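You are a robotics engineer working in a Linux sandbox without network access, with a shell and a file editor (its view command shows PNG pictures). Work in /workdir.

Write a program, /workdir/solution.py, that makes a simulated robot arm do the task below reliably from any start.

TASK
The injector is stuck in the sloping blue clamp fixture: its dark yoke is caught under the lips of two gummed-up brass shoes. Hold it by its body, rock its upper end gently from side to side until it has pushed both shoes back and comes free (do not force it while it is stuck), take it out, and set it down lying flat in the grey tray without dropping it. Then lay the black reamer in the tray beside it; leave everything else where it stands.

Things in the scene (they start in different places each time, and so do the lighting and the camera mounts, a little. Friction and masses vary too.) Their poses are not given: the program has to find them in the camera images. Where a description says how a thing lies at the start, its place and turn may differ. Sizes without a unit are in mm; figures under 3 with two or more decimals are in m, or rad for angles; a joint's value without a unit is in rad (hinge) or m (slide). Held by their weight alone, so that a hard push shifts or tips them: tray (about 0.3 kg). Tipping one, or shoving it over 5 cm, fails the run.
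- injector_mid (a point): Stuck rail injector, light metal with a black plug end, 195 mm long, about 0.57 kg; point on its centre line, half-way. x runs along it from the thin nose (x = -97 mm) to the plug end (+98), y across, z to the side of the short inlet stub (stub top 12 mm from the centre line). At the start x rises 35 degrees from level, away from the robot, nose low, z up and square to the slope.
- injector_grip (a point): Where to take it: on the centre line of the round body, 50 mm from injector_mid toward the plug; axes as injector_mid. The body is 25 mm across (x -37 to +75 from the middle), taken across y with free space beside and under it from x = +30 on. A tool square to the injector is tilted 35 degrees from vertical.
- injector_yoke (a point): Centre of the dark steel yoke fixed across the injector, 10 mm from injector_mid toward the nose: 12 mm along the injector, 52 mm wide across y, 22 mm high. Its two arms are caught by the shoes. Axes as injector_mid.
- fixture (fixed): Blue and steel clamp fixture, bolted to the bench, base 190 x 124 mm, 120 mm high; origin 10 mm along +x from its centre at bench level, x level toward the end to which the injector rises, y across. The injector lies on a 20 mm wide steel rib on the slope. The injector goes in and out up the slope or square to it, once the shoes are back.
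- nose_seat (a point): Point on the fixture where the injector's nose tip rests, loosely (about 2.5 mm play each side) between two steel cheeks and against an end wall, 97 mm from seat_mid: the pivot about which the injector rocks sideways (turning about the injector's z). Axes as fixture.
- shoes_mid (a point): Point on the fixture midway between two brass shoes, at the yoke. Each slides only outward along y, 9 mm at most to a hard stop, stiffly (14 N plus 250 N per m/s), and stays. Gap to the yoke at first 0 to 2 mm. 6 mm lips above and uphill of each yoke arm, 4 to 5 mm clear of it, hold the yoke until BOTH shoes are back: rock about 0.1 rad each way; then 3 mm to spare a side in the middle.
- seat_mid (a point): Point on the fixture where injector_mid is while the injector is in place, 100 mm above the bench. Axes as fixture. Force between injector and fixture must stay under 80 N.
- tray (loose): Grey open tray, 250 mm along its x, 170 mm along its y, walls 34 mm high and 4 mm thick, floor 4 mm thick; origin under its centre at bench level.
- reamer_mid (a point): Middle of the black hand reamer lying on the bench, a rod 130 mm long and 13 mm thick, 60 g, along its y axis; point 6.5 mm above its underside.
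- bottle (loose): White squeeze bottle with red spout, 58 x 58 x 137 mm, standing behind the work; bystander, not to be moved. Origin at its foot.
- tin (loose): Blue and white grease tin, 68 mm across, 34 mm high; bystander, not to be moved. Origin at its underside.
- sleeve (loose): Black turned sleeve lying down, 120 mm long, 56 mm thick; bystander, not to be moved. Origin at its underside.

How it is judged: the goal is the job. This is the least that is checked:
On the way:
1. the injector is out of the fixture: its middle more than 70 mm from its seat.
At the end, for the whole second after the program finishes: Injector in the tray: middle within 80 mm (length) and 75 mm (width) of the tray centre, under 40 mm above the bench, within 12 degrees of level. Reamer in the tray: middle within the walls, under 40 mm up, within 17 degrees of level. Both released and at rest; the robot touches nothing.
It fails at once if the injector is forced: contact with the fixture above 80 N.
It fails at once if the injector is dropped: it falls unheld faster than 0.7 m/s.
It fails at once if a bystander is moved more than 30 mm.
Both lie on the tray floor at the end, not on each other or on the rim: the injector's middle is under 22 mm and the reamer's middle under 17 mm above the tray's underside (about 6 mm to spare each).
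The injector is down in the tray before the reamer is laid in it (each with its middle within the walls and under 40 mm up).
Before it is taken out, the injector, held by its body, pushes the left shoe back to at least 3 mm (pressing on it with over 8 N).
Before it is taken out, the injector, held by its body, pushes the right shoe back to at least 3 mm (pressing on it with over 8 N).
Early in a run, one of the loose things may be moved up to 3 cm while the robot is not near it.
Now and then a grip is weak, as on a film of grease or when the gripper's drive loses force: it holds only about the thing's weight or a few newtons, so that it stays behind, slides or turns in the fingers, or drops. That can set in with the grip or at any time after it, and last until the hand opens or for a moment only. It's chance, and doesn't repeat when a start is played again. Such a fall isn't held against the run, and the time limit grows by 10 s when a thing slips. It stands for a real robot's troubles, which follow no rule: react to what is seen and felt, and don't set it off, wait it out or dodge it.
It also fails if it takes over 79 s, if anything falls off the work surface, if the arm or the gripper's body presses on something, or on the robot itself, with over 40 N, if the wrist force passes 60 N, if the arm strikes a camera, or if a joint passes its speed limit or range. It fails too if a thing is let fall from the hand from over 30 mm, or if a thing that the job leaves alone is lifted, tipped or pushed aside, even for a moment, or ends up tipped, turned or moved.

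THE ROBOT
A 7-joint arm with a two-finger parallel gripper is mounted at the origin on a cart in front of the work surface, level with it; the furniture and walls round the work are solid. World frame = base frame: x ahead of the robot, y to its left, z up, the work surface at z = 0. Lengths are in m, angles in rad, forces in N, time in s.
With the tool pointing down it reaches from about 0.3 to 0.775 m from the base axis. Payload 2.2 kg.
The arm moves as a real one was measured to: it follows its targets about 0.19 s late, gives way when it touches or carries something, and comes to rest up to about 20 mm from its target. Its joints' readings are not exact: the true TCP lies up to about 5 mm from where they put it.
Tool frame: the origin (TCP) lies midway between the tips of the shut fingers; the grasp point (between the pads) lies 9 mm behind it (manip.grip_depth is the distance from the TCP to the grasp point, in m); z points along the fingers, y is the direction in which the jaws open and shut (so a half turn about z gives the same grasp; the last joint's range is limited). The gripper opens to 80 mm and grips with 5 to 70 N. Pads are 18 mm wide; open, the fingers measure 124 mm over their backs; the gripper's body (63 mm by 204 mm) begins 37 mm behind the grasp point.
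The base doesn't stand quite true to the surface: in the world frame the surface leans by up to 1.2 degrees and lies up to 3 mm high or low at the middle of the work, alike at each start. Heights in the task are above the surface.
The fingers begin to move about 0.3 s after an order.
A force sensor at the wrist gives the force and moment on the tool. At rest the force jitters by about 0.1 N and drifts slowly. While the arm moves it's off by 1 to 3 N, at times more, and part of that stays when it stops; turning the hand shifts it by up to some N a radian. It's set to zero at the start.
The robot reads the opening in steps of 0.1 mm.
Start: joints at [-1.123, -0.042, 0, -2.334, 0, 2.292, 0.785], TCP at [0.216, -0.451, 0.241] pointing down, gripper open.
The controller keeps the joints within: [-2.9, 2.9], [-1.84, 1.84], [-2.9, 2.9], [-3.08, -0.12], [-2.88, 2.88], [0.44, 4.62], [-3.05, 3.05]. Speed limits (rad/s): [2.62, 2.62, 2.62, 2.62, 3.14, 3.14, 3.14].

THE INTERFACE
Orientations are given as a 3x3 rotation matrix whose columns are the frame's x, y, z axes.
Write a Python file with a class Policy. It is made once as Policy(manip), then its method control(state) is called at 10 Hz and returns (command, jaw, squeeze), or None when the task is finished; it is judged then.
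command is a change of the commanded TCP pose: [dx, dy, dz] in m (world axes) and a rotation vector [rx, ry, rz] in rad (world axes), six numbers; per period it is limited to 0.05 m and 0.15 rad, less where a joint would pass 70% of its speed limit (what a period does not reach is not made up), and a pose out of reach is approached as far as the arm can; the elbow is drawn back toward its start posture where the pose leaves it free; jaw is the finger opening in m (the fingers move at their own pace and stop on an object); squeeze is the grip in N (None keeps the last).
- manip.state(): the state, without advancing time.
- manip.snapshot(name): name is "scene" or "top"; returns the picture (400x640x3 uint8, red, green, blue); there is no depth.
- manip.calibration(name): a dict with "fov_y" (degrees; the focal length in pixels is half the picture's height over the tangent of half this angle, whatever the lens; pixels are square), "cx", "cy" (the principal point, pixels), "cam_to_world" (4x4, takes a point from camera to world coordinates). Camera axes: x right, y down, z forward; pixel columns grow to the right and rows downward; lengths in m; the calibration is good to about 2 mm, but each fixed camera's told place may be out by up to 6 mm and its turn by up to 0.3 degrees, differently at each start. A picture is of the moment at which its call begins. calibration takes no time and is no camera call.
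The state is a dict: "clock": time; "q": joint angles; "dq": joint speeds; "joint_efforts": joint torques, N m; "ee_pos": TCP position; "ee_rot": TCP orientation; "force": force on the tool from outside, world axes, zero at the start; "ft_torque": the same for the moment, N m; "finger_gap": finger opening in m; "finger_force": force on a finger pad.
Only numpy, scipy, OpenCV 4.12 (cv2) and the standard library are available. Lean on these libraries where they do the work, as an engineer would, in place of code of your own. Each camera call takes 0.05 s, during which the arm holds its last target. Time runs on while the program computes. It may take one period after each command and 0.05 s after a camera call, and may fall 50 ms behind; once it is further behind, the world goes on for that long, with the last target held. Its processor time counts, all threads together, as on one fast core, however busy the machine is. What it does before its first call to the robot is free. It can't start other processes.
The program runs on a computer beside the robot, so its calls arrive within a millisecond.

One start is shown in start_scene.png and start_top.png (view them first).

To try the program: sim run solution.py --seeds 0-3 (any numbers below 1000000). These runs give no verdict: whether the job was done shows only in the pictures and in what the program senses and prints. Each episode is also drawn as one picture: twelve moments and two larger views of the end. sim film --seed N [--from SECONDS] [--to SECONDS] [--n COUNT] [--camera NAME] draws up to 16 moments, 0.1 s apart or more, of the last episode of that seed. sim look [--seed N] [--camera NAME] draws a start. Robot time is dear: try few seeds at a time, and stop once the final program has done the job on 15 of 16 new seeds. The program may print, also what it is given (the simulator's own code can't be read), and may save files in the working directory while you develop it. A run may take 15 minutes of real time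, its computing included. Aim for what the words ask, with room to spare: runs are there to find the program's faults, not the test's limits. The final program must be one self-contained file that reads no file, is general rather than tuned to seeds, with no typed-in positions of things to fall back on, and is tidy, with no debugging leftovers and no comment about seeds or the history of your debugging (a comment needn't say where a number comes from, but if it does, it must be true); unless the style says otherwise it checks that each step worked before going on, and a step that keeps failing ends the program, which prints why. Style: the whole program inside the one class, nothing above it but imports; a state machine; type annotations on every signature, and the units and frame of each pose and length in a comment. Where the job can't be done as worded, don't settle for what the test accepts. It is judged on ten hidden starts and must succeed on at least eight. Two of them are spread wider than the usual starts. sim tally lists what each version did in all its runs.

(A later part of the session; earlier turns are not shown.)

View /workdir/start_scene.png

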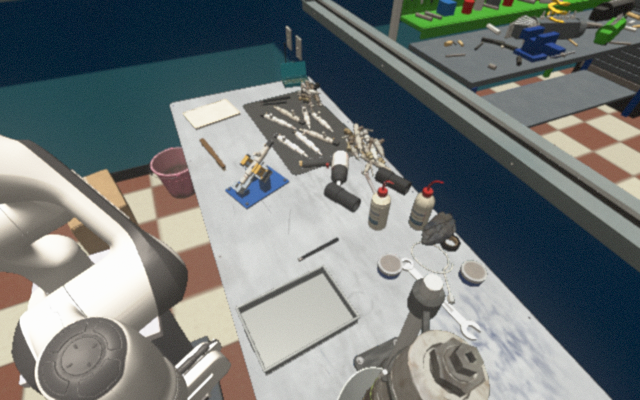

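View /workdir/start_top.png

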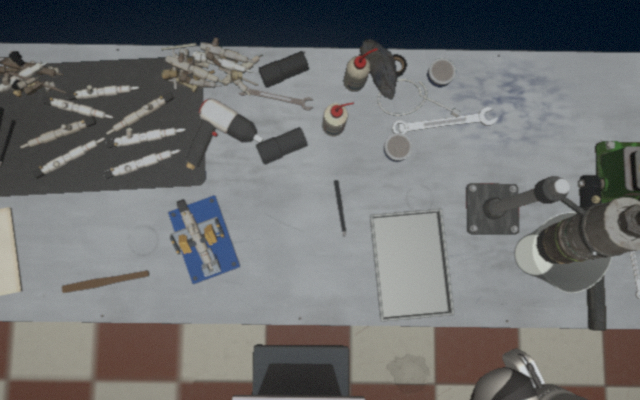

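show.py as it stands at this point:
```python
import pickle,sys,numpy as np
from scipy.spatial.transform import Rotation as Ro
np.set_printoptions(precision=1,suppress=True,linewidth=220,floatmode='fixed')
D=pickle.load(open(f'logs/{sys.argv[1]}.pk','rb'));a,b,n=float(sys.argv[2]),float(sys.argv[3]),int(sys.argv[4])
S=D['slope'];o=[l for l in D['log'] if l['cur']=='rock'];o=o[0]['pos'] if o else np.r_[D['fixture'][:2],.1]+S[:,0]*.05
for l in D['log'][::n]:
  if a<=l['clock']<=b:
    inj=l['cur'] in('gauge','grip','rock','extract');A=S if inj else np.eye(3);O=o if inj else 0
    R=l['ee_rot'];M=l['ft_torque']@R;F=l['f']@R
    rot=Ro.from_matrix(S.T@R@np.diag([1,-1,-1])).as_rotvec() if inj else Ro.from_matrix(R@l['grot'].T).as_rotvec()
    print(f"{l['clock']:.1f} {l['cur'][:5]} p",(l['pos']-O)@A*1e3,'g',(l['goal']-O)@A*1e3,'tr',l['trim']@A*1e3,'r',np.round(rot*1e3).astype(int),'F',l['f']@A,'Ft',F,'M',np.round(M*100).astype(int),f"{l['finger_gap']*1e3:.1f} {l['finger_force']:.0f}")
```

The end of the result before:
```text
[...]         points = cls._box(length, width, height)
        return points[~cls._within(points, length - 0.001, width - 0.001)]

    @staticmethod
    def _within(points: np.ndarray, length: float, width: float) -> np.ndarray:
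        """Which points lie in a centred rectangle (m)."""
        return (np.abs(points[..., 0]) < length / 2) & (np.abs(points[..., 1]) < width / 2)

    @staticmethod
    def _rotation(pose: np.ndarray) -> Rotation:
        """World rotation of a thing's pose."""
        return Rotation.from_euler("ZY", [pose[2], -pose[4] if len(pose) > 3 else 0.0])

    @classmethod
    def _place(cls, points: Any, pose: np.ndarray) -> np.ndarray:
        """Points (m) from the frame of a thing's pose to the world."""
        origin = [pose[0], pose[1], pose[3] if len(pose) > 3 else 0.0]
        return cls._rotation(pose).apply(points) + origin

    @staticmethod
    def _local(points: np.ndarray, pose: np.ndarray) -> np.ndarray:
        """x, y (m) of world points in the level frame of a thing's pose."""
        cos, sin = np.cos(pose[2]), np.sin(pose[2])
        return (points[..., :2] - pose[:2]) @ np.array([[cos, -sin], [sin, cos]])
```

```bash
cd /workdir; python3 show.py 4413989 42.8 46.4 3 | cut -c1-180; python3 show.py 4413989 51 55 2 | cut -c1-180; python3 show.py 4413989 12.4 14.8 2 | cut -c1-180; sed -n 260,345p solution.py
```

```text
42.9 pick p [501.4  20.6  19.6] g [500.6  20.5  15.6] tr [ 2.9  0.8 -2.0] r [ 0  3 -1] F [ 0.5 -1.0  0.1] Ft [-0.6  0.9 -0.1] M [3 0 1] 73.2 0
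43.2 pick p [500.5  20.6  15.4] g [500.6  20.5  11.4] tr [ 2.9  0.7 -1.7] r [ 1  2 -1] F [ 0.4 -0.6  0.0] Ft [-0.4  0.6 -0.0] M [ 3 -1  2] 73.2 0
43.5 pick p [499.7  20.6  11.7] g [500.6  20.5   7.2] tr [ 3.5  0.6 -2.0] r [ 2  1 -2] F [ 0.4 -0.6  0.1] Ft [-0.3  0.7 -0.1] M [ 2 -1  3] 73.2 0
43.8 pick p [499.3  20.6   8.4] g [500.6  20.5  13.4] tr [ 4.2  0.6 -2.1] r [ 2  0 -2] F [-4.4 -0.2  8.3] Ft [-2.4 -3.7 -8.3] M [ 64 -55  12] 73.1 4
44.1 pick p [499.4  20.6   8.5] g [498.9  21.6  13.4] tr [ 4.2  0.6 -2.1] r [ 2  0 -2] F [-2.1 -0.5  2.7] Ft [-1.5 -1.5 -2.7] M [ 42 -36   8] 73.1 1
44.4 pick p [500.4  21.6   9.1] g [498.9  21.6  13.4] tr [ 4.2  0.6 -2.1] r [ 3 -2 -1] F [ 0.8 -0.5  0.0] Ft [-0.0  0.9 -0.0] M [ 4 -1  3] 47.5 0
44.7 pick p [500.5  21.5   9.1] g [499.5  21.2  13.4] tr [ 4.2  0.6 -2.1] r [ 4 -2 -1] F [ 0.9 -2.9 -0.4] Ft [-2.0  2.3  0.4] M [-36 -53  28] 18.8 23
45.0 pick p [501.5  14.9   9.5] g [501.6  19.9  13.4] tr [ 4.2  0.6 -2.1] r [  4  -3 -14] F [ 1.3 -3.3 -0.3] Ft [-2.1  2.9  0.3] M [-37 -52  26] 16.4 24
45.3 pick p [502.0  14.4   9.7] g [502.7  19.3  18.2] tr [ 4.2  0.6 -2.1] r [  4  -4 -16] F [ 0.5 -3.2 -0.3] Ft [-2.5  2.1  0.3] M [-23 -61  21] 16.1 23
45.6 pick p [503.9  12.5  10.9] g [502.7  19.3  39.2] tr [3.5 4.8 1.8] r [  4  -8 -19] F [-0.2 -4.7 -1.1] Ft [-4.2  2.3  1.1] M [-29 -99  28] 15.4 25
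45.9 pick p [509.5  13.6  28.0] g [502.7  19.3  63.1] tr [3.5 4.8 1.8] r [  5 -15 -12] F [ 0.3 -2.5 -1.1] Ft [-1.9  1.6  1.1] M [-22  -8   9] 10.8 30
46.2 pick p [515.5  23.4  57.8] g [502.7  19.3  73.4] tr [-4.5  2.3  5.5] r [ 13 -22   3] F [ 1.0 -1.0  1.0] Ft [-0.3  1.4 -1.0] M [ 1 -3  1] 10.8 30
51.1 lay p [ 443.9 -257.4   33.6] g [ 444.1 -257.8   29.0] tr [ 4.6 -1.8 -1.9] r [ -4  12 -17] F [-0.8  0.4  2.8] Ft [-0.8 -0.4 -2.8] M [ 9 10 -3] 10.8 30
51.3 lay p [ 445.4 -258.2   33.7] g [ 444.1 -257.8   29.0] tr [ 4.0 -1.7 -4.1] r [ -2   7 -15] F [-0.3  0.2  2.2] Ft [-0.3 -0.2 -2.2] M [4 5 0] 10.8 30
51.5 lay p [ 445.7 -258.8   32.5] g [ 444.1 -257.8   29.0] tr [ 3.2 -1.2 -5.5] r [ -1   2 -11] F [-0.4 -0.1  3.3] Ft [-0.4  0.1 -3.3] M [ 5  8 -2] 10.8 30
51.7 lay p [ 445.9 -259.1   31.8] g [ 444.1 -257.8   29.0] tr [ 2.4 -0.7 -6.8] r [ 0 -1 -9] F [-0.9  0.1  3.8] Ft [-0.9 -0.1 -3.8] M [ 4  7 -1] 10.8 30
51.9 lay p [ 445.9 -259.0   30.9] g [ 444.1 -257.8   27.2] tr [ 1.6 -0.1 -7.6] r [ 1 -2 -8] F [-0.4  0.2  3.4] Ft [-0.4 -0.2 -3.4] M [ 0 14  0] 10.8 30
52.1 lay p [ 445.7 -258.9   29.4] g [ 444.1 -257.8   23.6] tr [ 0.9  0.4 -7.7] r [ 1 -3 -8] F [-0.6 -0.7  3.7] Ft [-0.6  0.7 -3.7] M [-3  9  2] 10.8 30
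52.3 lay p [ 444.9 -258.5   25.7] g [ 444.1 -257.8   20.0] tr [ 0.6  0.7 -8.0] r [ 1 -4 -8] F [-0.3 -1.3  3.4] Ft [-0.4  1.2 -3.4] M [-10  13   4] 10.8 30
52.5 lay p [ 444.0 -258.2   21.4] g [ 444.1 -257.8   16.4] tr [ 0.6  0.8 -7.7] r [ 1 -4 -9] F [ 0.2 -1.3  3.5] Ft [ 0.2  1.4 -3.5] M [-18  19   8] 10.8 30
52.7 lay p [ 443.5 -257.7   17.9] g [ 444.1 -257.8   12.8] tr [ 0.9  0.8 -7.5] r [ 1 -4 -9] F [ 0.1 -1.3  3.2] Ft [ 0.1  1.3 -3.2] M [-20  21   9] 10.8 30
52.9 lay p [ 443.3 -257.4   14.9] g [ 444.1 -257.8    9.2] tr [ 1.2  0.5 -7.7] r [ 1 -3 -7] F [-0.1 -1.1  3.5] Ft [-0.2  1.1 -3.5] M [-15  20   8] 10.8 30
53.1 lay p [ 443.2 -257.3   11.5] g [ 444.1 -257.8    5.6] tr [ 1.7  0.3 -8.0] r [ 1 -1 -4] F [ 0.0 -0.4  3.3] Ft [ 0.0  0.4 -3.3] M [-14  16   8] 10.8 30
53.3 lay p [ 443.5 -257.4   10.8] g [ 444.1 -257.8   10.8] tr [ 1.7  0.3 -8.0] r [ 0 -1  0] F [-1.0 -0.1  7.0] Ft [-1.0 -0.0 -7.0] M [  0 -12   4] 10.8 30
53.5 lay p [ 443.6 -257.5   10.9] g [ 444.1 -257.8   10.8] tr [ 1.7  0.3 -8.0] r [ 0 -1  1] F [-0.5 -0.7  3.9] Ft [-0.5  0.6 -3.9] M [-10   3   5] 10.8 30
53.7 lay p [ 444.3 -254.3    9.3] g [ 444.1 -257.8   12.8] tr [ 1.7  0.3 -8.0] r [4 0 7] F [-3.1  3.3  8.8] Ft [-2.9 -3.5 -8.8] M [ 45 -82   6] 25.1 4
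53.9 lay p [ 444.7 -253.7    9.3] g [ 444.1 -257.8   25.8] tr [ 1.7  0.3 -8.0] r [4 0 9] F [-3.1  3.2  8.0] Ft [-2.9 -3.5 -8.0] M [ 61 -76   6] 27.0 4
54.1 lay p [ 445.1 -254.2    9.9] g [ 444.1 -257.8   38.8] tr [ 1.4 -1.3 -6.6] r [ 3 -1 10] F [-0.1  0.3  0.0] Ft [-0.1 -0.3 -0.0] M [ 3 -5  0] 27.0 0
54.3 surve p [ 448.0 -258.5   17.4] g [ 444.1 -257.8   46.9] tr [-0.6 -1.0  2.7] r [ -4 -11   8] F [ 0.7  0.1 -1.1] Ft [ 0.7 -0.0  1.2] M [ 1 -3  0] 27.0 0
54.5 surve p [ 450.4 -260.9   31.7] g [ 444.1 -257.8   90.0] tr [-0.6 -1.0  2.7] r [ -3 -12   8] F [ 0.6 -0.2 -0.7] Ft [0.6 0.3 0.7] M [ 2 -5  1] 27.0 0
54.7 surve p [ 453.8 -262.3   59.3] g [ 444.1 -257.8  150.9] tr [-0.6 -1.0  2.7] r [ 2 -7 11] F [-0.9 -0.6 -1.7] Ft [-1.0  0.5  1.7] M [ 2 -3  1] 27.0 0
54.9 surve p [ 457.0 -263.4  114.0] g [ 444.1 -257.8  193.9] tr [-0.6 -1.0  2.7] r [ 8 -4 15] F [ 1.9 -0.7 -1.6] Ft [1.8 0.8 1.6] M [-1 -1  1] 27.0 0
12.6 grip p [-0.1  0.6 -0.3] g [-0.5  0.3  0.7] tr [-1.4  1.1  0.7] r [  0 170   1] F [-0.2  0.4  0.1] Ft [-0.2 -0.4 -0.1] M [  4 -67   2] 52.3 0
12.8 grip p [-0.1  0.7 -0.1] g [-0.5  0.3  0.7] tr [-1.4  1.1  0.7] r [  0 170   1] F [ 0.0  0.3 -0.0] Ft [ 0.0 -0.3  0.0] M [  4 -67   2] 32.4 0
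13.0 grip p [-0.0  0.5  0.0] g [-0.5  0.3  0.7] tr [-1.4  1.1  0.7] r [  0 170   0] F [-0.2  0.3 -0.1] Ft [-0.1 -0.3  0.2] M [  3 -61   2] 24.2 69
13.2 rock p [ 0.1 -0.5  0.0] g [-0.7  0.3  0.6] tr [-1.4  1.1  0.7] r [  0 170   3] F [-0.2 -0.7 -0.3] Ft [-0.1  0.7  0.3] M [-13 -63  -5] 24.4 20
13.4 rock p [ 0.2 -0.6  0.0] g [-0.7  0.3  0.6] tr [-1.4  1.1  0.7] r [ -1 170   1] F [-0.3 -0.3 -0.2] Ft [-0.3  0.3  0.2] M [ -4 -64 -10] 24.4 20
13.6 rock p [ 0.2 -0.6  0.0] g [0.2 0.3 0.0] tr [-2.3  1.4  1.3] r [  0 171   0] F [-0.1 -0.7 -0.2] Ft [-0.0  0.7  0.2] M [ -8 -59 -11] 24.4 20
13.8 rock p [ 0.2 -0.6  0.0] g [0.2 0.3 0.0] tr [-2.3  1.4  1.3] r [  0 171   1] F [ 0.0 -0.4 -0.4] Ft [0.1 0.4 0.4] M [ -8 -59  -6] 24.4 20
14.0 rock p [ 0.2 -0.6  0.0] g [0.2 0.3 0.0] tr [-2.3  1.4  1.3] r [  0 172   1] F [ 0.1 -0.7 -0.3] Ft [0.1 0.7 0.3] M [ -8 -58  -5] 24.4 20
14.2 rock p [-0.3  0.9  0.4] g [0.2 0.3 0.0] tr [-2.3  1.4  1.3] r [  1 172  -1] F [-0.4  0.4 -0.0] Ft [-0.4 -0.4  0.1] M [  5 -67   1] 40.2 0
14.4 rock p [-0.5  1.5  0.6] g [0.2 0.3 0.0] tr [-2.3  1.4  1.3] r [  2 172  -1] F [-0.1  0.2 -0.1] Ft [-0.1 -0.2  0.1] M [  4 -66   2] 60.1 0
14.6 grip p [-0.4  1.2  0.6] g [0.2 0.3 0.0] tr [-2.3  1.4  1.3] r [  2 172  -1] F [-0.2  0.1 -0.1] Ft [-0.2 -0.1  0.1] M [  4 -66   2] 76.9 0
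14.8 grip p [-0.4  1.2  0.6] g [-0.0  0.3  0.3] tr [-2.3  1.4  1.3] r [  2 173  -1] F [-0.2  0.2 -0.0] Ft [-0.2 -0.2  0.1] M [  6 -65   2] 78.0 0
        yield from self._settle(0.008)
        return "lay"

    def _lay(self) -> Generator[None, None, str]:
        """Lower the held thing until the tray's floor bears it, and let go."""
        rest = self.TRAY_WALL + max(self._radius(), self.depth)  # world z of the grasp point
        fast = 0.06 if self.thing == "injector" else 0.09
        if not (yield from self._feel(-self.UP, self.goal[2] - rest - 0.016, fast, 4.5)):
            yield from self._settle(0.003)
            self._check_hold()
            if not (yield from self._feel(-self.UP, 0.040, 0.018, 4.5)):
                raise self.Trouble("the tray's floor was not felt")
        if self.pos[2] > rest + 0.008:
            # One end is down first: a lighter grip lets the thing turn flat in the fingers.
            self.squeeze = 15.0
            if self.thing == "injector" and self.pos[2] > rest + 0.035:
                yield from self._tip_down()
            yield from self._wait(0.5)
            yield from self._feel(-self.UP, self.pos[2] - rest + 0.015, 0.018, 6.0)
        if self.pos[2] > rest + 0.020:
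            raise self.Trouble(f"the {self.thing} stops above the tray's floor")
        yield from self._release(2 * self._radius() + self.RELEASE_PLAY)
        yield from self._move(self.goal + 0.03 * self.UP, self.goal_rot, speed=0.05)
        return "survey"

    def _survey(self) -> Generator[None, None, str]:
        """Stand clear, see where things lie and choose what to do next."""
        yield from self._move(np.r_[self.goal[:2], self.TRAVEL_HEIGHT], self.goal_rot, speed=0.2,
                              limit=30.0)
        yield from self._move(self.LOOKOUT, self.UPRIGHT)
        yield from self._wait(0.3)
        self.view = self._photo("top")
        self.tray = self._find_tray(self.view)
        if self._holding():
            self.squeeze = self.SQUEEZE[self.thing]
            return "carry"
        self._zero_force()
        self.reamer = self._find_reamer()
        self.injector, laid = self._find_injector()
        if laid:
            if self.reamer is None:
                raise self.Trouble("no reamer in view")
            self.thing, self.hold, self.overhang = "reamer", self.UPRIGHT, 0.0
            if self._reamer_is_laid():
                return "done"
            if self._plan_rod_place()[1] > 0.0:
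                return "pick"
        self.thing = "injector"
        self._plan_injector_grip()
        return "gauge"

    def _pick(self) -> Generator[None, None, str]:
        """Take the reamer, with the fingertips just above what it lies on."""
        pose, self.overhang, self.opening = self._plan_rod_grip()
        rot = self._level(pose[2])
        self.jaw = self.opening
        yield from self._move(np.r_[pose[:2], self.TRAVEL_HEIGHT], rot)
        yield from self._settle(0.005)
        yield from self._move(np.r_[pose[:2], self.depth + 0.018], rot, speed=0.12, limit=10.0)
        yield from self._settle(0.003)
        if not (yield from self._feel(-self.UP, 0.036, 0.014, self.TOUCH)):
            raise self.Trouble("the bench was not felt")
        if self.pos[2] > self.depth + 0.006:
            # A finger may stand on an edge beside the rod: draw it in and feel again.
            self.jaw = self.opening - 0.020
            yield from self._wait(0.7)
            yield from self._feel(-self.UP, 0.020, 0.014, self.TOUCH)
        self.goal = self.goal + 0.005 * self.UP  # takes up the arm's friction, unloading the tips
        yield from self._shut()
        yield from self._move(self.goal + 0.06 * self.UP, rot, speed=0.06, watch=self._check_hold)
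        return "carry"

    def _recover(self, failed: str) -> Generator[None, None, str]:
        """Get into a safe condition after a failed state; returns the state to go on with."""
        if failed == "locate":
            return failed
        try:
            if failed == "rock":
                yield from self._centre()
                yield from self._release(self.opening)
                return "grip"
            if failed == "extract":
                if np.linalg.norm(self.force) > 12.0:
                    self.freed = False
                back = self._holding() and (yield from self._put_back())
                yield from self._release(self.opening)
```

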